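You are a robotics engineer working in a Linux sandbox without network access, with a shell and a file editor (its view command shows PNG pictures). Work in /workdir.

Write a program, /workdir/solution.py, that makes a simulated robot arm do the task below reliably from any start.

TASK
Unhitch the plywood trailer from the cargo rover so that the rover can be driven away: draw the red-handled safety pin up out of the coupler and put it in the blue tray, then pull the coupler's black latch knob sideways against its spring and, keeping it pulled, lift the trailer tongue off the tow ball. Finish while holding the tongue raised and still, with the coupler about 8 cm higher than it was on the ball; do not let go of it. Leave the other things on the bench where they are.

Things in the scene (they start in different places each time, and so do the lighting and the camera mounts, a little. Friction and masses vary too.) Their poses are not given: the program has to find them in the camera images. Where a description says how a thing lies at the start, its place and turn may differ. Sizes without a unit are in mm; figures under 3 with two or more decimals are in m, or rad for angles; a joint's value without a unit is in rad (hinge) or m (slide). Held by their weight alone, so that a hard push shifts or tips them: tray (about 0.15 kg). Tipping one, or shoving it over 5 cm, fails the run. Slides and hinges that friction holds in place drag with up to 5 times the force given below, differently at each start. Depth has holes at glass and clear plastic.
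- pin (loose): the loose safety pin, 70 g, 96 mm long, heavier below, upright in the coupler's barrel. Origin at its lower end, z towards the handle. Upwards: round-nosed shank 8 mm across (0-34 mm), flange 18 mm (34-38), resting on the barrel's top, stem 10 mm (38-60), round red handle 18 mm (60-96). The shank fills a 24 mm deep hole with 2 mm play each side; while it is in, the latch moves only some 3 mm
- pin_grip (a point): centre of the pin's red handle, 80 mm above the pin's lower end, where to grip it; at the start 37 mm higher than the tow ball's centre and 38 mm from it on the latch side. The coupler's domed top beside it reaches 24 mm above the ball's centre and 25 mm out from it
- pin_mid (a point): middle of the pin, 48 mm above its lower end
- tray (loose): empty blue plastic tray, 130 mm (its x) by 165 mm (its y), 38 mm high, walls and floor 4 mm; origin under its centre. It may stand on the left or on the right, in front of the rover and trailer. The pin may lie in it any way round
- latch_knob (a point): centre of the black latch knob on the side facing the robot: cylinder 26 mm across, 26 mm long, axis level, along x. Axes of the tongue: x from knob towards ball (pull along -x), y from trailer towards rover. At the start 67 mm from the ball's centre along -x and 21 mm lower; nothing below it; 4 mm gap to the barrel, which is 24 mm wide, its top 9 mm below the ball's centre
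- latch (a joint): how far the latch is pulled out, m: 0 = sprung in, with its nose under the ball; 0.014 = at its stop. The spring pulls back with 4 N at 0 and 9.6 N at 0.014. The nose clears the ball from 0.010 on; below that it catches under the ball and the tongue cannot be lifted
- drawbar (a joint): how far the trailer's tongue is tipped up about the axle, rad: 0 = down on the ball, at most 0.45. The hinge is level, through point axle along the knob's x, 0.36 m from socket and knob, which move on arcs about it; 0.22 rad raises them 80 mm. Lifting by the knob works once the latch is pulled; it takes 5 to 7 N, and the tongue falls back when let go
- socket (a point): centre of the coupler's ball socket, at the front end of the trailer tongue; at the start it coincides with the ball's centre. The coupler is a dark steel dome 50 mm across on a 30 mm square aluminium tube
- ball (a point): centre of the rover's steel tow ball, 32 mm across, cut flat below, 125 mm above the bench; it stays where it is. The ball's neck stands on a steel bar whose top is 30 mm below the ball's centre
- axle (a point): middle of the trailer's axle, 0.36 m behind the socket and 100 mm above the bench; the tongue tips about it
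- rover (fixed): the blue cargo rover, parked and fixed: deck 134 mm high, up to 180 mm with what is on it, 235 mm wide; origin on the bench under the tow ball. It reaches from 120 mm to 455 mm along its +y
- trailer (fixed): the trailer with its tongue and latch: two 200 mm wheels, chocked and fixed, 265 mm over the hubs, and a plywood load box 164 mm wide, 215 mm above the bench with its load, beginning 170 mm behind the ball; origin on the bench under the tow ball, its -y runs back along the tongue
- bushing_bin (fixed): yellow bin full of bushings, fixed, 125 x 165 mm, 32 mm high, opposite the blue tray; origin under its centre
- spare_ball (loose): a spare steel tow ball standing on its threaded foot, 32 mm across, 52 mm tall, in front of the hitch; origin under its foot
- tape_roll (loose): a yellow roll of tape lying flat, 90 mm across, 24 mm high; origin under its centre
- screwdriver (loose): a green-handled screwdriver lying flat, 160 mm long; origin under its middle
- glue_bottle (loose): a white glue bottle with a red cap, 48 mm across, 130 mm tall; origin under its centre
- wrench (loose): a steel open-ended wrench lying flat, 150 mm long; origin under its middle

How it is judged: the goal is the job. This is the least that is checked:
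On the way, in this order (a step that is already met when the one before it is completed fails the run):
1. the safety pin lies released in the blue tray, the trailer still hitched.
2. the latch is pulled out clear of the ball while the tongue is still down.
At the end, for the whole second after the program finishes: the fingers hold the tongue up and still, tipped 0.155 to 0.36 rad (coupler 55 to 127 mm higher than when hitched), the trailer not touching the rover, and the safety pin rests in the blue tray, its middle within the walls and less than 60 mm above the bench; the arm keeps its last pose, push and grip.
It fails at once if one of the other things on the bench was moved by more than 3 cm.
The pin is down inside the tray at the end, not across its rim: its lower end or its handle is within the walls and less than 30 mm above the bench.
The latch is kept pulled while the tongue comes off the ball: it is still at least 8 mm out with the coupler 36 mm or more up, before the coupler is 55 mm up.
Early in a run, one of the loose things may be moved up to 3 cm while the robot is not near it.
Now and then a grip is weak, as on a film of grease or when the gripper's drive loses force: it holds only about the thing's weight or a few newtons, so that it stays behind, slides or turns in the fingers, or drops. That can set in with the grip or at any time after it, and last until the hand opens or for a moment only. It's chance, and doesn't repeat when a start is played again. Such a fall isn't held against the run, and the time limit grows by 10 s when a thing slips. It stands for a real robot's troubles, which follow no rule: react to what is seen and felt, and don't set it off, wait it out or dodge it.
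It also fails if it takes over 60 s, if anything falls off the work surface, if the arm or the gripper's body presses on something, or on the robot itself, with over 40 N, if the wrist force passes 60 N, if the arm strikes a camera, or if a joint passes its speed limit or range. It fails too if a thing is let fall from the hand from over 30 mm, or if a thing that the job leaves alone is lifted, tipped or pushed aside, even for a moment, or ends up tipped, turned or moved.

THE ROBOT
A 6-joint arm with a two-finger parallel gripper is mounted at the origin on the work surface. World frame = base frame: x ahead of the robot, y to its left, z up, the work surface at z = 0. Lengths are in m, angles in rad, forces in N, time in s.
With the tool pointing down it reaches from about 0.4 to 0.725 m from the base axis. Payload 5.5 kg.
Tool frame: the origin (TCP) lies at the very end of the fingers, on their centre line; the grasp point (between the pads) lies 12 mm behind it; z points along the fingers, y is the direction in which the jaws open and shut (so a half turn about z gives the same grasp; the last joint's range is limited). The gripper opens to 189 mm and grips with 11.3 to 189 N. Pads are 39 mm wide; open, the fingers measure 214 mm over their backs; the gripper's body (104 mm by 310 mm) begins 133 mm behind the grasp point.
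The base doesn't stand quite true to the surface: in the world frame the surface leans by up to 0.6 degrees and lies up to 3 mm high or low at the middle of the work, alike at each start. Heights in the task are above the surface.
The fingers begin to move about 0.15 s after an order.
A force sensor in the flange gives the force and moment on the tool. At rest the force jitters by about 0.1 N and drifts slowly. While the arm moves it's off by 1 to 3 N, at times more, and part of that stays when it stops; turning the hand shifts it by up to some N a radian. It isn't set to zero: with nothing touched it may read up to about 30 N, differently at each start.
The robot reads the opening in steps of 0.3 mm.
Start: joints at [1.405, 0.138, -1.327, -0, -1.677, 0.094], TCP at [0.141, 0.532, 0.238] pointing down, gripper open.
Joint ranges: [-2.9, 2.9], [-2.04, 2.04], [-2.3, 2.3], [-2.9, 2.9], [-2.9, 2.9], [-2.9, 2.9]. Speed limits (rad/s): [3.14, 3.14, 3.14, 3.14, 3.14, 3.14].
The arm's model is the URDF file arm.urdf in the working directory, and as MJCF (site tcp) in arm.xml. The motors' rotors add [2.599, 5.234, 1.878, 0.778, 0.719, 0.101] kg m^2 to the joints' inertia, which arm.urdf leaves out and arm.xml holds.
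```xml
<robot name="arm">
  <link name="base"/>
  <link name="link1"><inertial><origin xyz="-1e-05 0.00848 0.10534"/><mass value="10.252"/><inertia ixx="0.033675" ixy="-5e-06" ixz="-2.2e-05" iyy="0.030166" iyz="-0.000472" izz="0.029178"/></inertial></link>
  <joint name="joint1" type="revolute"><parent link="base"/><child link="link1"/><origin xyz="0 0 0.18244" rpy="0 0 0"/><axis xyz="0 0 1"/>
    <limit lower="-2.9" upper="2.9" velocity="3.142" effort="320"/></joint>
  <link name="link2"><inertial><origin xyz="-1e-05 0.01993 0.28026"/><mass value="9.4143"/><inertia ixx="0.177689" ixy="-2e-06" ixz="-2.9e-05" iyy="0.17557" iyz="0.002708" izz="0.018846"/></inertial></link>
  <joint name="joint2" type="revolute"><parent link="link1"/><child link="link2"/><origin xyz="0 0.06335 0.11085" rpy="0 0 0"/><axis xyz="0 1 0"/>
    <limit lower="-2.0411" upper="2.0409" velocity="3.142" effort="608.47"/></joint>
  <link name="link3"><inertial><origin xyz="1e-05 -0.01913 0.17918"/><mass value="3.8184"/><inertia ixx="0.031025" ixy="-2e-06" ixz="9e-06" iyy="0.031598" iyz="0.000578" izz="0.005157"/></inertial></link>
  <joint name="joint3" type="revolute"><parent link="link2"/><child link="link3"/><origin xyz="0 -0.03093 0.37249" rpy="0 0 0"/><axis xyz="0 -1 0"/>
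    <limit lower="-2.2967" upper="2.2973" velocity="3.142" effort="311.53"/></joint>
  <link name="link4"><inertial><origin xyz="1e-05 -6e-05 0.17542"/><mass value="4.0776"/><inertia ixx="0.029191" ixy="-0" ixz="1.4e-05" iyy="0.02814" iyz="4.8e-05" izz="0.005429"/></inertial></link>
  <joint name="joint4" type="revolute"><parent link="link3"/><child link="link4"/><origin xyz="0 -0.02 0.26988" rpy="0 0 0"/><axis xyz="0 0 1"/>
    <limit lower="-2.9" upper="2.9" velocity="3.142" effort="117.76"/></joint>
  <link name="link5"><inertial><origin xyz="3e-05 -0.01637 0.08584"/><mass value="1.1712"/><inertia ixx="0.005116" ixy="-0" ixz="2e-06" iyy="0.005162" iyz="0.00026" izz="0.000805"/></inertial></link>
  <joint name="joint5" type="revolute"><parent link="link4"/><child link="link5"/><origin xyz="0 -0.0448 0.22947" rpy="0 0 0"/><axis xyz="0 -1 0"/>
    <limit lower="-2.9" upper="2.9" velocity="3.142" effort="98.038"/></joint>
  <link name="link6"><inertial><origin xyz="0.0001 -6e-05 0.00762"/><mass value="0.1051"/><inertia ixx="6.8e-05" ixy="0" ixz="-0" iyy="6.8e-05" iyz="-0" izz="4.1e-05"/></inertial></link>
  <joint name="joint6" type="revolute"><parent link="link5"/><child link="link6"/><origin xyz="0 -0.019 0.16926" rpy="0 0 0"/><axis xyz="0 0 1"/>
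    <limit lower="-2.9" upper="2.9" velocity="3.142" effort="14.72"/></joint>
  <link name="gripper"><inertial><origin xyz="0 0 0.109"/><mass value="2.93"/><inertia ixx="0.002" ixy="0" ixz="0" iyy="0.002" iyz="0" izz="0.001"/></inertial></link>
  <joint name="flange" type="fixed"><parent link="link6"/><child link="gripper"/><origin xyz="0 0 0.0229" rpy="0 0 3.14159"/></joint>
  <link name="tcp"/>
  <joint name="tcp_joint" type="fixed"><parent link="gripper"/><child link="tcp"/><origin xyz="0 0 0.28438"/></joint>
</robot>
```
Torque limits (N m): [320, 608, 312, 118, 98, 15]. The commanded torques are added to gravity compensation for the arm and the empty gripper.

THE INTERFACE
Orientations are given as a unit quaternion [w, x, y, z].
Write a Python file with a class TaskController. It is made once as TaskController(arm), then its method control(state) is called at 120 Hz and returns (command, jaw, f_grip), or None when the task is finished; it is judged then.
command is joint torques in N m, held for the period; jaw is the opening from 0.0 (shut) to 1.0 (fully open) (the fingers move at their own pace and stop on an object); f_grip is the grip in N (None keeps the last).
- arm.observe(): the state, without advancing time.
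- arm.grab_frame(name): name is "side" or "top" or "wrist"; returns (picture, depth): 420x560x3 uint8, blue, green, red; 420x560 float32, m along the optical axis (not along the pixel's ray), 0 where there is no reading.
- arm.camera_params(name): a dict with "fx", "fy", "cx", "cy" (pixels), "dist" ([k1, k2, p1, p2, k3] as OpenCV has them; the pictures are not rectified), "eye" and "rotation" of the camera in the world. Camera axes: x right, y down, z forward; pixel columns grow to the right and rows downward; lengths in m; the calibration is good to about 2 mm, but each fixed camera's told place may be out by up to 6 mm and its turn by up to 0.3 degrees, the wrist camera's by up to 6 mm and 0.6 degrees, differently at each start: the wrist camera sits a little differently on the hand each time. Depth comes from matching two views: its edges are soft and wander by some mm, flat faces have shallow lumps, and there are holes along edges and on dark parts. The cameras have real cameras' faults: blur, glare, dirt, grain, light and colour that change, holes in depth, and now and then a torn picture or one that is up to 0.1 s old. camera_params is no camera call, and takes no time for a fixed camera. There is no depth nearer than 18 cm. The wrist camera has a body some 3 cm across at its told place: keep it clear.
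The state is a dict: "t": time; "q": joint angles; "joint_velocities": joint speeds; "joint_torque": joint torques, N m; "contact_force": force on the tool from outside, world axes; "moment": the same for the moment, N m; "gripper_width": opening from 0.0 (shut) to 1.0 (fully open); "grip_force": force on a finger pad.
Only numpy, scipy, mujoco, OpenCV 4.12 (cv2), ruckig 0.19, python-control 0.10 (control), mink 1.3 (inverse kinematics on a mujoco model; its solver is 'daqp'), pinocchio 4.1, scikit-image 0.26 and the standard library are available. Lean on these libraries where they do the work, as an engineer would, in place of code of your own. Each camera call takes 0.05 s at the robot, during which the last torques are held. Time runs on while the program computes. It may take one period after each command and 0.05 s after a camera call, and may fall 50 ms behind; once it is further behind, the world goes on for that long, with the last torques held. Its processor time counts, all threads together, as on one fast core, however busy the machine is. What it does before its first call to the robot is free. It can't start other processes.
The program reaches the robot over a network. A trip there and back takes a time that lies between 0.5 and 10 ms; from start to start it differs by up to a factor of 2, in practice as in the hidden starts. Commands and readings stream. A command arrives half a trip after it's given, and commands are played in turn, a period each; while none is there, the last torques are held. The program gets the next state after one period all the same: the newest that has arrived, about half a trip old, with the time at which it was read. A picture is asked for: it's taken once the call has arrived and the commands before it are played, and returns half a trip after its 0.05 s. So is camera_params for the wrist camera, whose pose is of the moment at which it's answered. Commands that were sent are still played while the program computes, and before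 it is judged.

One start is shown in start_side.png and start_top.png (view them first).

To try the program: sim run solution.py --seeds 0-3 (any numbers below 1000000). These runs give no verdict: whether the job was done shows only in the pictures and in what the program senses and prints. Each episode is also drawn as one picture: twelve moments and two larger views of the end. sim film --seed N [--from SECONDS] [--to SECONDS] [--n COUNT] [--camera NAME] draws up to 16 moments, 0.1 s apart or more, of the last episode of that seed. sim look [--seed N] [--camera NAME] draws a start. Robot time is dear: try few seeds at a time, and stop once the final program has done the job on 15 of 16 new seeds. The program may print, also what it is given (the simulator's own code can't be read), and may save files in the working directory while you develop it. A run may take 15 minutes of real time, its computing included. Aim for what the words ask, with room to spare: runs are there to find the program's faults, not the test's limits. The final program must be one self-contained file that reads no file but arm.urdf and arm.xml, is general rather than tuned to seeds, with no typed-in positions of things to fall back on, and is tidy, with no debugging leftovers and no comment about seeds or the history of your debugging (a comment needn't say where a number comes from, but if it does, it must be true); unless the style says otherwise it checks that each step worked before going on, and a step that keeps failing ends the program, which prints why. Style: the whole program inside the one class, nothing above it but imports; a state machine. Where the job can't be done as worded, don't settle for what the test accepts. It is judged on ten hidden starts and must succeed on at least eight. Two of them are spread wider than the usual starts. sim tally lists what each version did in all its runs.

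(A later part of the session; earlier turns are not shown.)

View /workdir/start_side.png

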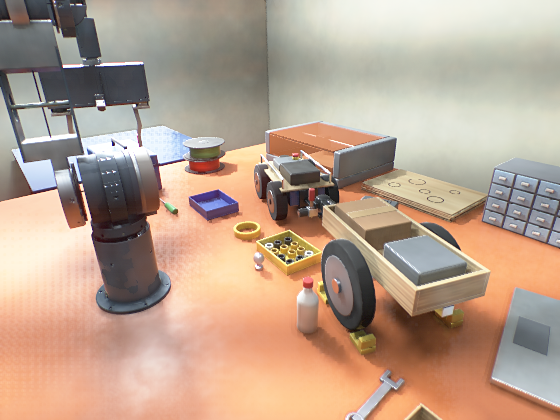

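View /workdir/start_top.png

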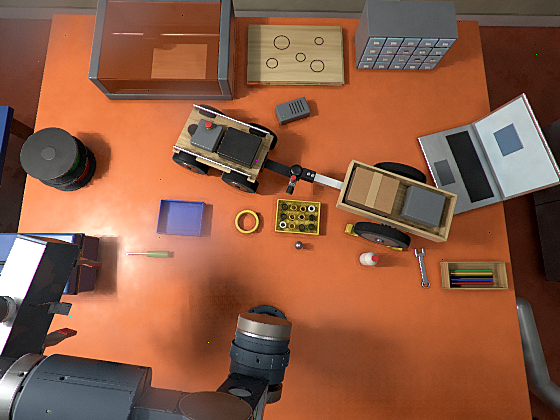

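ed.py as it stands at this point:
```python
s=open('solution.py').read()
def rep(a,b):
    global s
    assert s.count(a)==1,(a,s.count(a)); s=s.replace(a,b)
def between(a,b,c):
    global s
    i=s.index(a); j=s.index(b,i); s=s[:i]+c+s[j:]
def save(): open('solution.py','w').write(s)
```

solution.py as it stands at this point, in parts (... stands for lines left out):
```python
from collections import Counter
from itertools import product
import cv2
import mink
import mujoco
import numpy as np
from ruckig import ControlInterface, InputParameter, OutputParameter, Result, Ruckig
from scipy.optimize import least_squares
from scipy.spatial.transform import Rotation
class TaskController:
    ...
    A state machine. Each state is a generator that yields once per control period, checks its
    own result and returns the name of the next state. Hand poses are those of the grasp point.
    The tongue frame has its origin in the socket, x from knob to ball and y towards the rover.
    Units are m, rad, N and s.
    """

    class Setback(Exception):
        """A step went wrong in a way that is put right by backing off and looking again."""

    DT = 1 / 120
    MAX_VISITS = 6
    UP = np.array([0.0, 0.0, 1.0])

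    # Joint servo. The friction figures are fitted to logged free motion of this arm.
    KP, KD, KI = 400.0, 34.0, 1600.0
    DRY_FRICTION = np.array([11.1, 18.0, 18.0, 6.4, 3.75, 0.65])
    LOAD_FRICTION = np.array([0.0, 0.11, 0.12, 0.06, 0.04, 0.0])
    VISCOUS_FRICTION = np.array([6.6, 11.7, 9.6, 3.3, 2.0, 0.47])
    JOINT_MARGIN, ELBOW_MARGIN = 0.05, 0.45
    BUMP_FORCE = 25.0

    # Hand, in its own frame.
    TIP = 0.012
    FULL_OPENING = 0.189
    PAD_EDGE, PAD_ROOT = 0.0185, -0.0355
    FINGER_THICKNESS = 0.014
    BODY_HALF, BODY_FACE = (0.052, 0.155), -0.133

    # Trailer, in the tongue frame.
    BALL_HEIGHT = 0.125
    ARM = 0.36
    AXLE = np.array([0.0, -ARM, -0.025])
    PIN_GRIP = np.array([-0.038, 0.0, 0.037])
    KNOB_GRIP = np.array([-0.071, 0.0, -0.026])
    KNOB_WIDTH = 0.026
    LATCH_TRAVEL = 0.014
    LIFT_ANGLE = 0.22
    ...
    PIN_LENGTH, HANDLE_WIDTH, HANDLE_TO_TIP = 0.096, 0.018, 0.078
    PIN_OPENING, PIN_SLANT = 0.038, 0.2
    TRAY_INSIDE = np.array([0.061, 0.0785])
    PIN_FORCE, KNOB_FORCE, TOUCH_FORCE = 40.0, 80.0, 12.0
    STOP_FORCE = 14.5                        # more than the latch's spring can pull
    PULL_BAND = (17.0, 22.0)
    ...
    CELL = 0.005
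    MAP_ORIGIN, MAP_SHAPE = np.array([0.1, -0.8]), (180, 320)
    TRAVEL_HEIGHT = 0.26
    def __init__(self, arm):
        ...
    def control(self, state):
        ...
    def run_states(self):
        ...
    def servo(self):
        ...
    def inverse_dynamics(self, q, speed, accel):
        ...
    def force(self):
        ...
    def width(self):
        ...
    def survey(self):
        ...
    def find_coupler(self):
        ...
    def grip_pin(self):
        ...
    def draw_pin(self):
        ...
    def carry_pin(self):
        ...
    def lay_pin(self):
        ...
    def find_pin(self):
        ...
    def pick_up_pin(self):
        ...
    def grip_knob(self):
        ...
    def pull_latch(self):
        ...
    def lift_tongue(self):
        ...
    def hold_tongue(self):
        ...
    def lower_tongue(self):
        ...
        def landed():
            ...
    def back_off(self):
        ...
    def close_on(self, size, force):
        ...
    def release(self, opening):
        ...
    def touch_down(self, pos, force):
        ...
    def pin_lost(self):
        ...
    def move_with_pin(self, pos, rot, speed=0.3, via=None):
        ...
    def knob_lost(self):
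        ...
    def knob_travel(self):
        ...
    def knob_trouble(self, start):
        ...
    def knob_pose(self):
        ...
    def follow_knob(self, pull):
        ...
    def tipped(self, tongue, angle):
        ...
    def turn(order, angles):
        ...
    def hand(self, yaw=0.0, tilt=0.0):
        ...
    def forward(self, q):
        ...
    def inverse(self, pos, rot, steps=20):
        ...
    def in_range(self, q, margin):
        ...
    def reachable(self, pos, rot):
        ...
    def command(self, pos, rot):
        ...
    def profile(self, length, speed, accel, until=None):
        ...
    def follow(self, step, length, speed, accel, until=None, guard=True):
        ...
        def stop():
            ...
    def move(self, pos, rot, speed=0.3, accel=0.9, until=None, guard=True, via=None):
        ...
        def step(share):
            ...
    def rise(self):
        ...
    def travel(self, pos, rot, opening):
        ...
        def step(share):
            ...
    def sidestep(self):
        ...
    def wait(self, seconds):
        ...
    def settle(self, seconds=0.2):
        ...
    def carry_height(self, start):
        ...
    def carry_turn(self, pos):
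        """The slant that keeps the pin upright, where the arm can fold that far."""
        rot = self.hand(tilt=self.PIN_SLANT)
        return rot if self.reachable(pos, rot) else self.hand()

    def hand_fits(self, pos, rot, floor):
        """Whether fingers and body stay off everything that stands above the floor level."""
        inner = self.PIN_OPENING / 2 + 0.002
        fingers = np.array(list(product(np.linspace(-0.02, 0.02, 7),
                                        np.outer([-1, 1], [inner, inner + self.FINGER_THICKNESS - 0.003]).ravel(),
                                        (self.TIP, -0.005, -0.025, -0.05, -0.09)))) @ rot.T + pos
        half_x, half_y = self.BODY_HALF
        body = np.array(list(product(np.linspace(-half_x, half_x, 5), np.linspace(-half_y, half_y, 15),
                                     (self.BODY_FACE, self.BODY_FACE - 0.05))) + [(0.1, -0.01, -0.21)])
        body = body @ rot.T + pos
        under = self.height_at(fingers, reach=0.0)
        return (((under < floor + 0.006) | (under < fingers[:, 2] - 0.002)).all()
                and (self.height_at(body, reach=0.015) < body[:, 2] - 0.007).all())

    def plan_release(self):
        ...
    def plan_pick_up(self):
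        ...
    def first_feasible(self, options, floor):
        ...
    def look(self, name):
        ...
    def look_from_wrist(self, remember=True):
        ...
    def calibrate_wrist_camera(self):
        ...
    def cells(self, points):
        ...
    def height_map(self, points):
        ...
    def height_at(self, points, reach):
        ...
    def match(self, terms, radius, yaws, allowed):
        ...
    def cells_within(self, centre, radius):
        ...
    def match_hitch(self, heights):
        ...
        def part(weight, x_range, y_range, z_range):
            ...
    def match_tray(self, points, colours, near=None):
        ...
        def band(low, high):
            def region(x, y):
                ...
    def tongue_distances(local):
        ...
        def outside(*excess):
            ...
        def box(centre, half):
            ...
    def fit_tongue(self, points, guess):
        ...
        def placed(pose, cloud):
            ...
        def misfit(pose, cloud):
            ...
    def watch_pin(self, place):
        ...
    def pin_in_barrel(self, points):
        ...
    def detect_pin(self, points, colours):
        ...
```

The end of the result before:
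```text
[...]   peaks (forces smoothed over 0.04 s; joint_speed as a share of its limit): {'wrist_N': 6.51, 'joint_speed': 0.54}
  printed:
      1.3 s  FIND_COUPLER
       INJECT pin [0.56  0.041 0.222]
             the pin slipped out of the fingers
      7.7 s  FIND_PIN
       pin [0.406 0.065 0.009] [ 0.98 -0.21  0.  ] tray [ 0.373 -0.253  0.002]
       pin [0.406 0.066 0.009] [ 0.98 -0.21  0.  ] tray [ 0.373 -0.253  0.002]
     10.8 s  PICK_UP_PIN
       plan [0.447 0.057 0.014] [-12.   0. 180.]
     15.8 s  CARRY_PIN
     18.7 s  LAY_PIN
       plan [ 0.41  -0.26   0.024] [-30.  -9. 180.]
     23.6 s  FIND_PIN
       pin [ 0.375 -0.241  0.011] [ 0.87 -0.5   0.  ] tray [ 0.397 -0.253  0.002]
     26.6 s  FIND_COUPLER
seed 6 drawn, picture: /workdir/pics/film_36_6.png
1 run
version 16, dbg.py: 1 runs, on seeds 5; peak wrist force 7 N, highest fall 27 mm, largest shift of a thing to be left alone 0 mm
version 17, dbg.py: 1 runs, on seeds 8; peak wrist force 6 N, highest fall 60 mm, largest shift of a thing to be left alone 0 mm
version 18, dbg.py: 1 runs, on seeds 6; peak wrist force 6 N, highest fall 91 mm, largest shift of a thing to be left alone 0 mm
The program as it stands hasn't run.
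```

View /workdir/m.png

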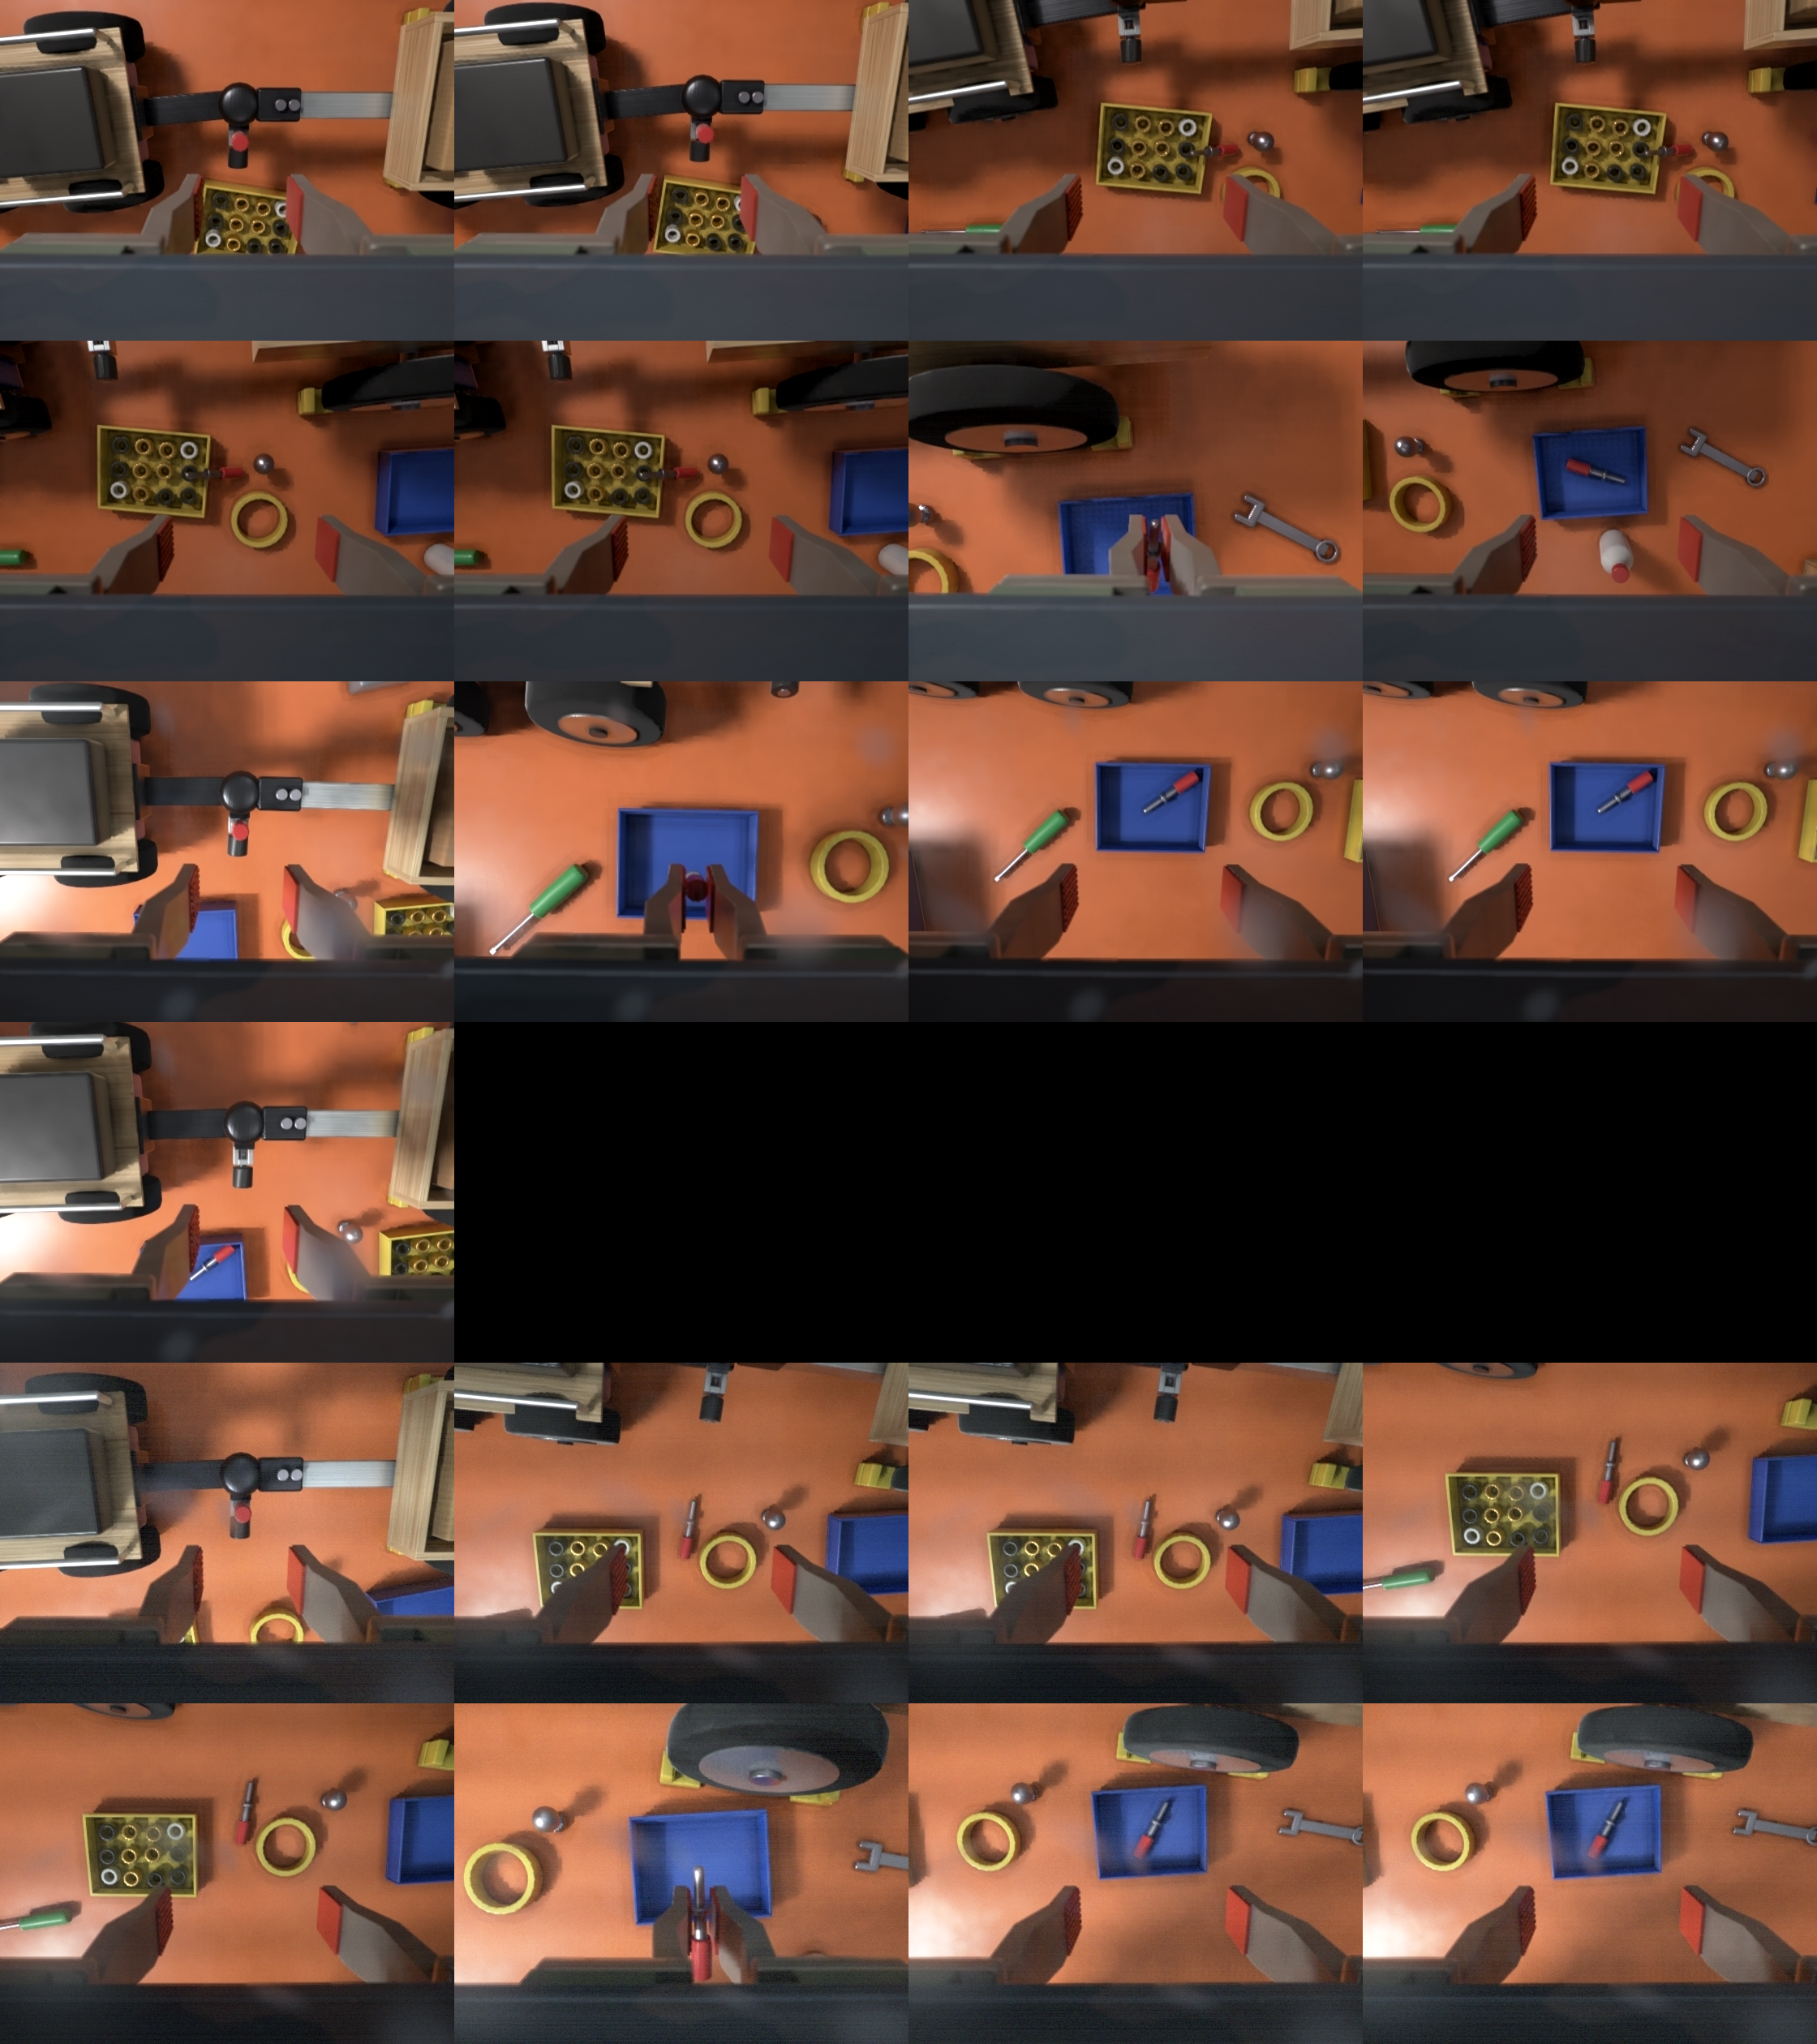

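```bash
cd /workdir; python - <<'E'
from ed import *
rep('''"""The slant that keeps the pin upright, where the arm can fold that far."""''','''"""The slant that keeps the pin upright, unless out of reach or so high that it hides the tray."""''')
rep("return rot if self.reachable(pos, rot) else self.hand()","return rot if pos[2] < 0.18 and self.reachable(pos, rot) else self.hand()")
between("        inner = self.PIN_OPENING","        under = ",'''        inner, outer = self.PIN_OPENING / 2 + 0.002, self.PIN_OPENING / 2 + self.FINGER_THICKNESS
        fingers = list(product(np.linspace(-0.02, 0.02, 7), (-outer, -inner, inner, outer),
                               (self.TIP, -0.005, -0.025, -0.05, -0.09)))
        half_x, half_y = self.BODY_HALF
        body = list(product(np.linspace(-half_x, half_x, 5), np.linspace(-half_y, half_y, 15),
                            (self.BODY_FACE, self.BODY_FACE - 0.05)))
        fingers, body = (np.array(part) @ rot.T + pos for part in (fingers, body + [self.CAMERA_CORNER]))
''')
rep("FINGER_THICKNESS = 0.014","FINGER_THICKNESS = 0.013")
rep("(0.052, 0.155), -0.133\n","(0.052, 0.155), -0.133\n    CAMERA_CORNER = (0.1, -0.01, -0.21)\n")
rep('''"""A step went wrong in a way that is put right by backing off and looking again."""''','''"""A step went wrong; the arguments are the reason and the state that deals with it."""''')
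save()
E
cat solution.py; awk 'length>115' solution.py; python -m pyflakes solution.py
```

```text
from collections import Counter
from itertools import product

import cv2
import mink
import mujoco
import numpy as np
from ruckig import ControlInterface, InputParameter, OutputParameter, Result, Ruckig
from scipy.optimize import least_squares
from scipy.spatial.transform import Rotation


class TaskController:
    """Unhitches the trailer: safety pin into the tray, latch pulled, tongue lifted and held.

    A state machine. Each state is a generator that yields once per control period, checks its
    own result and returns the name of the next state. Hand poses are those of the grasp point.
    The tongue frame has its origin in the socket, x from knob to ball and y towards the rover.
    Units are m, rad, N and s.
    """

    class Setback(Exception):
        """A step went wrong; the arguments are the reason and the state that deals with it."""

    DT = 1 / 120
    MAX_VISITS = 6
    UP = np.array([0.0, 0.0, 1.0])

    # Joint servo. The friction figures are fitted to logged free motion of this arm.
    KP, KD, KI = 400.0, 34.0, 1600.0
    DRY_FRICTION = np.array([11.1, 18.0, 18.0, 6.4, 3.75, 0.65])
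    LOAD_FRICTION = np.array([0.0, 0.11, 0.12, 0.06, 0.04, 0.0])
    VISCOUS_FRICTION = np.array([6.6, 11.7, 9.6, 3.3, 2.0, 0.47])
    JOINT_MARGIN, ELBOW_MARGIN = 0.05, 0.45
    BUMP_FORCE = 25.0

    # Hand, in its own frame.
    TIP = 0.012
    FULL_OPENING = 0.189
    PAD_EDGE, PAD_ROOT = 0.0185, -0.0355
    FINGER_THICKNESS = 0.013
    BODY_HALF, BODY_FACE = (0.052, 0.155), -0.133
    CAMERA_CORNER = (0.1, -0.01, -0.21)

    # Trailer, in the tongue frame.
    BALL_HEIGHT = 0.125
    ARM = 0.36
    AXLE = np.array([0.0, -ARM, -0.025])
    PIN_GRIP = np.array([-0.038, 0.0, 0.037])
    KNOB_GRIP = np.array([-0.071, 0.0, -0.026])
    KNOB_WIDTH = 0.026
    LATCH_TRAVEL = 0.014
    LIFT_ANGLE = 0.22

    # Pin and tray.
    PIN_LENGTH, HANDLE_WIDTH, HANDLE_TO_TIP = 0.096, 0.018, 0.078
    PIN_OPENING, PIN_SLANT = 0.038, 0.2
    TRAY_INSIDE = np.array([0.061, 0.0785])

    PIN_FORCE, KNOB_FORCE, TOUCH_FORCE = 40.0, 80.0, 12.0
    STOP_FORCE = 14.5                        # more than the latch's spring can pull
    PULL_BAND = (17.0, 22.0)

    # Height map of the bench.
    CELL = 0.005
    MAP_ORIGIN, MAP_SHAPE = np.array([0.1, -0.8]), (180, 320)
    TRAVEL_HEIGHT = 0.26

    def __init__(self, arm):
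        cv2.setNumThreads(1)
        self.arm = arm
        self.model = mujoco.MjModel.from_xml_path("arm.xml")
        self.model.opt.disableflags |= mujoco.mjtDisableBit.mjDSBL_CONSTRAINT
        self.model.site_pos[0, 2] -= self.TIP
        self.model.site_sameframe[0] = 0
        self.data = mujoco.MjData(self.model)
        self.ik_config = mink.Configuration(self.model)
        self.ik_task = mink.FrameTask("tcp", "site", position_cost=1.0, orientation_cost=0.5)
        self.states = {
            "SURVEY": self.survey,
            "FIND_COUPLER": self.find_coupler,
            "GRIP_PIN": self.grip_pin,
            "DRAW_PIN": self.draw_pin,
            "CARRY_PIN": self.carry_pin,
            "LAY_PIN": self.lay_pin,
            "FIND_PIN": self.find_pin,
            "PICK_UP_PIN": self.pick_up_pin,
            "GRIP_KNOB": self.grip_knob,
            "PULL_LATCH": self.pull_latch,
            "LIFT_TONGUE": self.lift_tongue,
            "HOLD_TONGUE": self.hold_tongue,
            "LOWER_TONGUE": self.lower_tongue,
            "BACK_OFF": self.back_off,
        }
        self.machine = self.run_states()

        self.state = arm.observe()
        self.q_ref = self.q_next = np.array(self.state["q"])
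        self.v_ref = np.zeros(6)
        self.integral = np.zeros(6)
        self.load = np.zeros(3)              # force on the hand that the servo braces against
        self.pos, self.rot = self.forward(self.q_ref)
        self.opening, self.grip = self.FULL_OPENING, self.TOUCH_FORCE
        self.force_smooth = np.array(self.state["contact_force"])
        self.force_zero = self.force_smooth.copy()

        self.rays = {}
        self.camera_shift = np.zeros(3)      # wrist camera's correction, hand frame
        self.heights = None                  # latest height of what stands in each cell
        self.tall = None                     # the tall things alone; the wrist camera sees under them
        self.hitched = self.tongue = None    # (socket, axes) when down on the ball, and now
        self.tray = None                     # (centre of the floor, axes)
        self.loose_pin = None                # (centre of the handle, direction to the tip)
        self.held_pin = None                 # (tip, direction to the tip), hand frame
        self.pin_stowed = False
        self.setbacks = 0
        self.angle = 0.0                     # commanded tip of the tongue from self.tongue
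        self.give = np.zeros(3)              # how far the hand has yielded at the knob
        self.give_speed = np.zeros(3)

    # ------------------------------------------------------------------ control loop

    def control(self, state):
        self.state = state
        self.force_smooth += 0.35 * (state["contact_force"] - self.force_smooth)
        try:
            next(self.machine)
        except StopIteration:
            return None
        return self.servo(), self.opening / self.FULL_OPENING, self.grip

    def run_states(self):
        name, visits, trouble = "SURVEY", Counter(), "none"
        while name != "DONE":
            visits[name] += 1
            if visits[name] > self.MAX_VISITS:
                print(f"Giving up: {name} keeps being needed. Last trouble: {trouble}.")
                return
            print(f"{self.state['t']:5.1f} s  {name}")
            try:
                name = yield from self.states[name]()
            except self.Setback as setback:
                trouble, name = setback.args
                self.setbacks += 1
                print(f"         {trouble}")
        print(f"{self.state['t']:5.1f} s  Done: pin in the tray, tongue held up.")

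    def servo(self):
        """Computed-torque control with friction feed-forward, from q_ref on to q_next."""
        q, speed = self.state["q"], self.state["joint_velocities"]
        v = (self.q_next - self.q_ref) / self.DT
        accel = np.clip((v - self.v_ref) / self.DT, -8.0, 8.0)
        error = self.q_ref - q
        self.q_ref, self.v_ref = self.q_next, v
        self.integral += self.DT * (self.KI * (error - np.clip(error, -2e-4, 2e-4)) - self.integral)
        self.integral = np.clip(self.integral, -15.0, 15.0)
        gravity = self.inverse_dynamics(q, 0.0, 0.0)
        accel += self.KP * error + self.KD * (v - speed) + self.integral
        dry = self.DRY_FRICTION + self.LOAD_FRICTION * np.abs(gravity)
        dry *= 0.88 + 0.12 * np.tanh(np.abs(v) / 0.02)    # under-compensated at rest: no hunting
        friction = dry * np.tanh((v + 5.0 * error) / 0.008) + self.VISCOUS_FRICTION * v
        torque = self.inverse_dynamics(q, speed, accel) - gravity + friction
        jacobian = np.zeros((3, 6))
        mujoco.mj_jacSite(self.model, self.data, jacobian, None, 0)
        return torque - self.load @ jacobian

    def inverse_dynamics(self, q, speed, accel):
        self.data.qpos[:], self.data.qvel[:], self.data.qacc[:] = q, speed, accel
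        mujoco.mj_inverse(self.model, self.data)
        return self.data.qfrc_inverse.copy()

    @property
    def force(self):
        return self.force_smooth - self.force_zero

    @property
    def width(self):
        return self.state["gripper_width"] * self.FULL_OPENING

    # ------------------------------------------------------------------ states: the pin

    def survey(self):
        """Calibrate the wrist camera; find hitch and tray roughly in the top camera."""
        yield from self.settle(0.05)
        if not self.calibrate_wrist_camera():
            if self.setbacks < 2:
                raise self.Setback("the wrist camera does not show the finger pads", "SURVEY")
            print("         going on with the wrist camera's pose as told")
        yield
        points, colours = self.look("top")
        on_bench = points[:, 2] < 0.25
        points, colours = points[on_bench], colours[on_bench]
        heights = self.height_map(points)
        self.heights = cv2.medianBlur(heights, 3)
        self.tall = np.where(self.heights > 0.08, self.heights, np.float32(-1))
        self.hitched = self.tongue = yield from self.match_hitch(heights)
        self.tray = yield from self.match_tray(points, colours)
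        if self.hitched is None or self.tray is None:
            raise self.Setback("the top camera does not show both hitch and tray", "SURVEY")
        return "FIND_COUPLER"

    def find_coupler(self):
        """Measure the coupler from close by, and see whether the pin is in it."""
        socket, axes = self.hitched
        yield from self.travel(socket + axes @ [-0.07, 0.0, 0.135] + self.sidestep(), axes @ self.hand(), 0.07)
        yield from self.settle()
        points, _ = self.look_from_wrist()
        local = (points - socket) @ axes
        dome = local[(np.hypot(local[:, 0], local[:, 1]) < 0.018), 2]
        rise = np.median(dome) - 0.022 if self.pin_stowed and len(dome) else 0.0
        tongue = yield from self.fit_tongue(points, self.tipped(self.hitched, rise / self.ARM))
        if tongue is None:
            raise self.Setback("the coupler is not clear in the picture", "FIND_COUPLER")
        self.tongue = tongue
        if self.pin_stowed:
            return "GRIP_KNOB"
        self.hitched = tongue
        return "GRIP_PIN" if self.pin_in_barrel(points) else "FIND_PIN"

    def grip_pin(self):
        """Take the handle with the hand a little slanted, so that the pin lies flatter when laid down."""
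        socket, axes = self.hitched
        handle = socket + axes @ self.PIN_GRIP
        rot = axes @ self.hand(tilt=self.PIN_SLANT)
        self.opening = 0.05
        yield from self.move(handle + 0.045 * self.UP, rot)
        yield from self.move(handle, rot, speed=0.1)
        yield from self.settle(0.05)
        yield from self.close_on(self.HANDLE_WIDTH, self.PIN_FORCE)
        down = -rot.T @ axes[:, 2]
        self.held_pin = 0.08 * down, down
        return "DRAW_PIN"

    def draw_pin(self):
        """Draw the pin straight up and bring it out from between the vehicles."""
        socket, axes = self.hitched
        stopped = yield from self.move(self.pos + 0.068 * axes[:, 2], self.rot, speed=0.1,
                                       until=lambda: np.linalg.norm(self.force) > 18.0 or self.pin_lost())
        if self.pin_lost():
            raise self.Setback("the pin stayed behind", "BACK_OFF")
        if stopped:
            yield from self.move(socket + axes @ self.PIN_GRIP, self.rot, speed=0.04,
                                 until=lambda: self.force[2] > 5.0, guard=False)
            self.held_pin = None
            raise self.Setback("the pin snagged in the barrel", "BACK_OFF")
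        out = self.pos - 0.16 * axes[:, 0]
        out[2] = self.carry_height(out)
        yield from self.move_with_pin(out, self.carry_turn(out), via=self.pos - 0.11 * axes[:, 0])
        return "CARRY_PIN"

    def carry_pin(self):
        """Carry the pin low to above the tray, and measure the tray where it stands now."""
        centre, _ = self.tray
        above = np.r_[centre[:2], self.carry_height(self.pos)] + self.sidestep()
        if above[2] > self.pos[2] + 0.004:
            yield from self.move_with_pin(np.r_[self.pos[:2], above[2]], self.rot)
        yield from self.move_with_pin(above, self.carry_turn(above))
        yield from self.settle()
        tray = yield from self.match_tray(*self.look_from_wrist(), near=centre)
        if tray is None:
            raise self.Setback("the tray is not clear in the picture", "CARRY_PIN")
        self.tray = tray
        return "LAY_PIN"

    def lay_pin(self):
        """Lower the pin, as flat as there is room for, until it touches the floor; let go."""
        pose = yield from self.plan_release()
        if pose is None:
            raise self.Setback("no room for the hand at the tray", "CARRY_PIN")
        pos, rot = pose
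        yield from self.move_with_pin(np.r_[pos[:2], self.pos[2]], rot)
        yield from self.move_with_pin(np.r_[pos[:2], self.tray[0][2] + 0.115], rot)
        yield from self.settle(0.1)
        yield from self.touch_down(pos - 0.002 * self.UP, 3.5)
        yield from self.release(self.PIN_OPENING)
        return "FIND_PIN"

    def find_pin(self):
        """Look for the loose pin, nearest places first, and see if it lies well in the tray."""
        self.held_pin = None
        socket, axes = self.hitched
        places = [self.tray[0], socket - 0.17 * axes[:, 0], socket - 0.04 * axes[:, 0]]
        places.sort(key=lambda place: np.linalg.norm((place - self.pos)[:2]))
        places += [0.4 * self.turn("z", bearing)[:, 0] for bearing in (-0.8, 0.0, 0.8)]
        places.append(socket + 0.1 * axes[:, 0])
        for place in places:
            points, pin = yield from self.watch_pin(place)
            if self.pin_in_barrel(points):
                return "FIND_COUPLER"
            if pin is not None and np.linalg.norm((pin[0] - place)[:2]) > 0.08:
                _, pin = yield from self.watch_pin(pin[0])
            if pin is not None:
                break
        else:
            raise self.Setback("the pin is nowhere to be seen", "FIND_COUPLER")
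        self.loose_pin = handle, direction = pin
        centre, axes = self.tray
        marks = (handle + np.outer([0.0, 0.03, 0.07], direction) - centre) @ axes
        inside = (np.abs(marks[:, :2]) < self.TRAY_INSIDE).all(axis=1)
        down = inside & (marks[:, 2] < 0.018)
        self.pin_stowed = inside[1] and (down[0] or down[2])
        return "FIND_COUPLER" if self.pin_stowed else "PICK_UP_PIN"

    def pick_up_pin(self):
        """Pick the pin up from where it fell."""
        pose = yield from self.plan_pick_up()
        if pose is None:
            raise self.Setback("the fallen pin lies where the hand cannot get at it", "FIND_PIN")
        pos, rot = pose
        handle, direction = self.loose_pin
        yield from self.travel(np.r_[pos[:2], self.TRAVEL_HEIGHT], rot, self.PIN_OPENING)
        yield from self.move(pos + 0.035 * self.UP, rot)
        yield from self.settle(0.1)
        if (yield from self.touch_down(pos, 4.0)):
            yield from self.move(self.pos + 0.003 * self.UP, rot, guard=False)
        yield from self.close_on(self.HANDLE_WIDTH, self.PIN_FORCE)
        tip = rot.T @ (handle + self.HANDLE_TO_TIP * direction - self.pos)
        along = rot.T @ direction * [1, 0, 1]
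        self.held_pin = tip * [1, 0, 1], along / np.linalg.norm(along)
        yield from self.move_with_pin(self.pos + 0.04 * self.UP, rot, speed=0.1)
        return "CARRY_PIN"

    # ------------------------------------------------------------------ states: the tongue

    def grip_knob(self):
        """Close on the knob gently, yielding sideways, and only then grip hard."""
< truncated lines 327-651 >
... for flip, skew, tilt in product((0.0, np.pi), (0.0, -0.3, 0.3), (0.0, -0.2, 0.2, -0.38, 0.38, -0.55, 0.55)):
            yaw = (bearing + flip + skew + np.pi) % (2 * np.pi) - np.pi
            if abs(yaw) > 2.2:
                continue
            rot = self.hand(yaw, tilt)
            for along, lift in product((0.008, 0.025, -0.006, -0.02, 0.042, 0.055), (0.002, 0.005)):
                fingertip = handle + along * direction
                fingertip[2] = max(fingertip[2] - self.HANDLE_WIDTH / 2, bench) + lift + 0.012 * abs(np.sin(tilt))
                cost = 2 * abs(skew) + 2 * abs(tilt) + 15 * abs(along - 0.008) + 60 * lift + 0.05 * abs(yaw)
                options.append((cost, fingertip - self.TIP * rot[:, 2], rot))
        return (yield from self.first_feasible(options, bench + 0.004))

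    def first_feasible(self, options, floor):
        for index, (_, pos, rot) in enumerate(sorted(options, key=lambda option: option[0])):
            if self.hand_fits(pos, rot, floor):
                if self.reachable(pos, rot) and self.reachable(np.r_[pos[:2], self.TRAVEL_HEIGHT], rot):
                    return pos, rot
                yield
            elif index % 5 == 0:
                yield
        return None

    # ------------------------------------------------------------------ seeing

    def look(self, name):
        """World points and their colours, without the smeared points along depth edges."""
        picture, depth = self.arm.grab_frame(name)
        camera = self.arm.camera_params(name)
        if name not in self.rays:
            matrix = np.array([[camera["fx"], 0, camera["cx"]], [0, camera["fy"], camera["cy"]], [0, 0, 1]])
            pixels = np.indices(depth.shape, dtype=float)[::-1].reshape(2, -1).T
            flat = cv2.undistortPoints(pixels[:, None].copy(), matrix, np.array(camera["dist"]))[:, 0]
            self.rays[name] = np.c_[flat, np.ones(len(flat))]
        valid = depth > 0
        eye = np.array(camera["eye"])
        if name == "wrist":
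            kernel = np.ones((3, 3), np.uint8)
            step = cv2.dilate(depth, kernel) - cv2.erode(np.where(valid, depth, np.float32(9)), kernel)
            valid &= step < 0.018
            valid &= cv2.boxFilter(valid.astype(np.uint8), -1, (5, 5), normalize=False) > 10
            eye += self.forward(self.state["q"])[1] @ self.camera_shift
        valid = np.flatnonzero(valid)
        axes = Rotation.from_quat(camera["rotation"], scalar_first=True).as_matrix()
        points = (self.rays[name][valid] * depth.ravel()[valid, None]) @ axes.T + eye
        return points, picture.reshape(-1, 3)[valid].astype(np.float32)

    def look_from_wrist(self, remember=True):
        """The wrist camera's points without the hand and what it carries; updates the map."""
        points, colours = self.look("wrist")
        pos, rot = self.forward(self.state["q"])
        x, y, z = ((points - pos) @ rot).T
        own = (np.abs(x) < 0.026) & (np.abs(y) < self.width / 2 + 0.03) & (z < self.TIP + 0.008)
        if self.held_pin is not None:
            own |= (np.abs(y) < 0.018) & (x * x + z * z < 0.1 ** 2)
        points, colours = points[~own], colours[~own]
        if remember:
            seen = self.height_map(points)
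            self.heights = np.where(seen > -1, seen, self.heights)
        return points, colours

    def calibrate_wrist_camera(self):
        """Find the camera's mounting error from where the open pads appear."""
        self.camera_shift = np.zeros(3)
        points, _ = self.look("wrist")
        pos, rot = self.forward(self.state["q"])
        local = (points - pos) @ rot
        local = local[(np.abs(local[:, 0]) < 0.035) & (local[:, 2] < 0.005)]
        errors = []
        for side in (-1, 1):
            finger = local[np.abs(side * local[:, 1] - self.width / 2) < 0.015]
            pad = finger[finger[:, 2] > self.PAD_ROOT + 0.01]
            if len(pad) < 150:
                return False
            face = np.median(pad[np.abs(pad[:, 0]) < 0.01, 1])
            on_face = finger[np.abs(finger[:, 1] - face) < 0.001]
            errors.append([np.percentile(pad[:, 0], 97) - self.PAD_EDGE,
                           face - side * self.width / 2,
                           np.percentile(on_face[:, 2], 3) - self.PAD_ROOT])
        error = np.mean(errors, axis=0)
        if np.linalg.norm(error) > 0.013:
            return False
        self.camera_shift = -error
        return True

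    def cells(self, points):
        index = np.floor((points[:, :2] - self.MAP_ORIGIN) / self.CELL).astype(int)
        return tuple(np.clip(index, 0, np.array(self.MAP_SHAPE) - 1).T)

    def height_map(self, points):
        """Highest point in each cell; -1 where there is none."""
        heights = np.full(self.MAP_SHAPE, -1.0, np.float32)
        np.maximum.at(heights.ravel(), np.ravel_multi_index(self.cells(points), self.MAP_SHAPE),
                      points[:, 2].astype(np.float32))
        return heights

    def height_at(self, points, reach):
        size = 2 * round(reach / self.CELL) + 1
        heights = np.maximum(self.heights, self.tall)
        return cv2.dilate(heights, np.ones((size, size), np.uint8))[self.cells(points)]

    def match(self, terms, radius, yaws, allowed):
        """Best (score, xy, yaw) of a pattern: terms of (weight, map layer, region of x and y)."""
        half = round(radius / self.CELL)
        grid = np.mgrid[-half:half + 1, -half:half + 1] * self.CELL
        rows, columns = np.nonzero(allowed)
        corner = np.maximum([rows.min() - half, columns.min() - half], 0)
        window = np.s_[corner[0]:rows.max() + half + 1, corner[1]:columns.max() + half + 1]
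        best = (-np.inf, None, None)
        for yaw in yaws:
            x, y = np.tensordot(self.turn("z", -yaw)[:2, :2], grid, 1)
            score = 0.0
            for weight, layer, region in terms:
                kernel = region(x, y).astype(np.float32)
                score = score + weight * cv2.filter2D(layer[window].astype(np.float32), -1, kernel / kernel.sum(),
                                                      borderType=cv2.BORDER_CONSTANT)
            score[~allowed[window]] = -np.inf
            peak = np.unravel_index(score.argmax(), score.shape)
            if score[peak] > best[0]:
                best = score[peak], self.MAP_ORIGIN + (corner + peak + 0.5) * self.CELL, yaw
            yield
        return best

    def cells_within(self, centre, radius):
        xy = np.moveaxis(np.indices(self.MAP_SHAPE), 0, -1) * self.CELL + self.MAP_ORIGIN
        return np.linalg.norm(xy - centre[:2], axis=-1) < radius

    def match_hitch(self, heights):
        """Rough (socket, axes) from the outline of trailer, tongue and rover, or None."""
        def part(weight, x_range, y_range, z_range):
            return (weight, (heights > z_range[0]) & (heights < z_range[1]),
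                    lambda x, y: (x >= x_range[0]) & (x <= x_range[1]) & (y >= y_range[0]) & (y <= y_range[1]))

        terms = [part(1.0, (-0.08, 0.08), (-0.36, -0.175), (0.16, 0.235)),     # load box
                 part(1.0, (-0.015, 0.015), (-0.16, 0.02), (0.12, 0.16)),      # tongue
                 part(0.7, (-0.08, -0.025), (-0.16, -0.03), (-0.02, 0.07)),    # gap beside it
                 part(0.5, (-0.075, -0.03), (-0.012, 0.012), (0.1, 0.19)),     # latch
                 part(0.5, (-0.02, 0.02), (0.035, 0.1), (0.08, 0.115)),        # tow bar
                 part(0.5, (-0.07, 0.07), (0.16, 0.3), (0.12, 0.19))]          # rover
        score, xy, yaw = yield from self.match(terms, 0.375, np.radians(np.arange(-48, 49, 4)),
                                               self.cells_within(np.zeros(2), 0.85))
        return (np.r_[xy, self.BALL_HEIGHT], self.turn("z", yaw)) if score > 2.4 else None

    def match_tray(self, points, colours, near=None):
        """(centre of the floor, axes) of a low blue rectangle with a rim, or None."""
        blue, _, red = colours.T
        is_blue = (blue - red > 0.1 * (blue + red)) & (points[:, 2] < 0.055)
        blues, heights = self.height_map(points[is_blue]) > -1, self.height_map(points)
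        yield

        def band(low, high):
            def region(x, y):
                out = np.maximum(np.abs(x) - self.TRAY_INSIDE[0], np.abs(y) - self.TRAY_INSIDE[1])
                return (out > low) & (out < high)
            return region

        terms = [(1.0, blues, band(-1.0, 0.002)), (-1.0, blues, band(0.008, 0.025)),
                 (1.0, (heights > 0.016) & (heights < 0.055), band(-0.002, 0.006)),
                 (-1.0, heights > 0.016, band(-1.0, -0.01))]
        allowed = self.cells_within(np.zeros(2), 0.75) if near is None else self.cells_within(near, 0.07)
        score, xy, yaw = yield from self.match(terms, 0.14, np.radians(np.arange(-90, 90, 4)), allowed)
        axes = self.turn("z", yaw)
        on_floor = (np.abs((points[:, :2] - xy) @ axes[:2, :2]) < self.TRAY_INSIDE - 0.015).all(axis=1)
        if score < 0.7 or not on_floor.any():
            return None
        return np.r_[xy, np.median(points[on_floor, 2])], axes

    @staticmethod
    def tongue_distances(local):
        """Signed distances to load box, knob, tube, sleeve, barrel and dome, in the tongue frame."""
        def outside(*excess):
            excess = np.array(excess)
            return np.linalg.norm(np.maximum(excess, 0), axis=0) + np.minimum(excess.max(axis=0), 0)

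        def box(centre, half):
            return outside(*(np.abs(local - centre) - half).T)

        x, y, z = local.T
        return np.array([box((0, -0.27, 0.045), (0.082, 0.1, 0.045)),
                         outside(np.abs(x + 0.067) - 0.013, np.hypot(y, z + 0.021) - 0.013),
                         box((0, -0.12, 0), (0.015, 0.06, 0.015)),
                         box((0, -0.044, 0), (0.018, 0.024, 0.018)),
                         box((-0.035, 0, -0.021), (0.015, 0.012, 0.012)),
                         outside(np.hypot(x, y) - 0.014, np.abs(z - 0.008) - 0.005) - 0.011])

    def fit_tongue(self, points, guess):
        """(socket, axes) that fits the tongue's shape to the points, or None if it fits badly."""
        socket, axes = guess
        local = (points - socket) @ axes
        local = local[((local > [-0.105, -0.195, -0.05]) & (local < [0.06, 0.045, 0.055])).all(axis=1)]
        local = local[::max(1, len(local) // 2500)]

        def placed(pose, cloud):
            return (cloud - pose[:3]) @ self.turn("ZX", pose[3:])

        def misfit(pose, cloud):
            return self.tongue_distances(placed(pose, cloud)).min(axis=0)

        pose = np.zeros(5)
        for gate, scale in ((0.025, 0.005), (0.006, 0.001)):
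            yield
            cloud = local[np.abs(misfit(pose, local)) < gate]
            if len(cloud) < 300:
                return None
            pose = least_squares(misfit, pose, args=(cloud,), loss="cauchy", f_scale=scale,
                                 x_scale=[1, 1, 1, 8, 8], ftol=1e-4, max_nfev=20).x
        yield
        hits = (np.abs(self.tongue_distances(placed(pose, local))) < 0.002).sum(axis=1)
        if hits[0] < 50 or hits[1:].sum() < 300:
            return None
        return socket + axes @ pose[:3], axes @ self.turn("ZX", pose[3:])

    def watch_pin(self, place):
        """Look down on a place; returns the points, and the pin once it lies still (or None)."""
        above = place[:2] - [0.03, 0.0]
        above *= np.clip(np.linalg.norm(above), 0.32, 0.68) / np.linalg.norm(above)
        yield from self.travel(np.r_[above, self.TRAVEL_HEIGHT] + self.sidestep(), self.hand(), 0.12)
        before = None
        for _ in range(8):
            yield from self.settle(0.15)
            points, colours = self.look_from_wrist()
            yield
            pin = self.detect_pin(points, colours)
            if pin is None:
                return points, None
            if before is not None and np.linalg.norm(pin[0] - before[0]) < 0.003:
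                break
            before = pin
        yield
        if np.linalg.norm((self.tray[0] - place)[:2]) < 0.12:
            self.tray = (yield from self.match_tray(points, colours, near=self.tray[0])) or self.tray
        handle, direction = pin
        offsets = points - handle
        along = np.clip(offsets @ direction, -0.016, self.HANDLE_TO_TIP)
        on_pin = np.linalg.norm(offsets - np.outer(along, direction), axis=1) < 0.013
        rest = self.height_map(points[~on_pin])
        self.heights[self.cells(points[on_pin])] = rest[self.cells(points[on_pin])]
        return points, pin

    def pin_in_barrel(self, points):
        socket, axes = self.hitched
        from_handle = (points - socket) @ axes - self.PIN_GRIP - 0.009 * self.UP
        return (np.abs(from_handle) < [0.014, 0.014, 0.015]).all(axis=1).sum() > 20

    def detect_pin(self, points, colours):
        """(centre of the handle, direction to the tip) of a red handle with a shaft, or None."""
        bench = self.hitched[0][2] - self.BALL_HEIGHT
        at_coupler = np.linalg.norm(points - self.hitched[0], axis=1) < 0.095
        raised = (points[:, 2] > bench + 0.007) & ((points[:, 2] < bench + 0.07) | at_coupler)
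        points, (blue, green, red) = points[raised], colours[raised].T
        redness = red - green
        is_red = (redness > np.maximum(0.3 * red, 28)) & (green - blue < 0.18 * redness) & (red > blue + 15)
        count, labels = cv2.connectedComponents((self.height_map(points[is_red]) > -1).astype(np.uint8))
        reds, groups = points[is_red], labels[self.cells(points[is_red])]
        angles = product(np.arange(0, 360, 6), (-30, -20, -10, 0, 10, 20, 32, 45, 60, 80))
        directions = self.turn("ZY", np.radians(list(angles)))[:, :, 0]
        best = (0.0, None)
        for group in range(1, count):
            blob = reds[groups == group]
            blob = blob[np.linalg.norm(blob - np.median(blob, axis=0), axis=1) < 0.028]
            if len(blob) < 90 or (np.linalg.norm(blob - blob.mean(axis=0), axis=1) < 0.012).sum() < 85:
                continue
            handle = blob.mean(axis=0) - 0.007 * self.UP
            offsets = points[~is_red] - handle
            offsets = offsets[np.linalg.norm(offsets, axis=1) < 0.085]
            along = offsets.astype(np.float32) @ directions.T.astype(np.float32)
            off_axis = (offsets ** 2).sum(axis=1, dtype=np.float32)[:, None] - along ** 2
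            support = ((along > 0.02) & (along < self.HANDLE_TO_TIP) & (off_axis < 0.008 ** 2)).sum(axis=0)
            spread = (directions @ np.cov(blob.T) * directions).sum(axis=1)
            score = np.minimum(support, len(blob)) * spread
            pick = score.argmax()
            if support[pick] > 15 and spread[pick] > 0.005 ** 2 and score[pick] > best[0]:
                best = score[pick], (handle, directions[pick])
        return best[1]
        for flip, skew, tilt in product((0.0, np.pi), (0.0, -0.3, 0.3), (0.0, -0.2, 0.2, -0.38, 0.38, -0.55, 0.55)):
```

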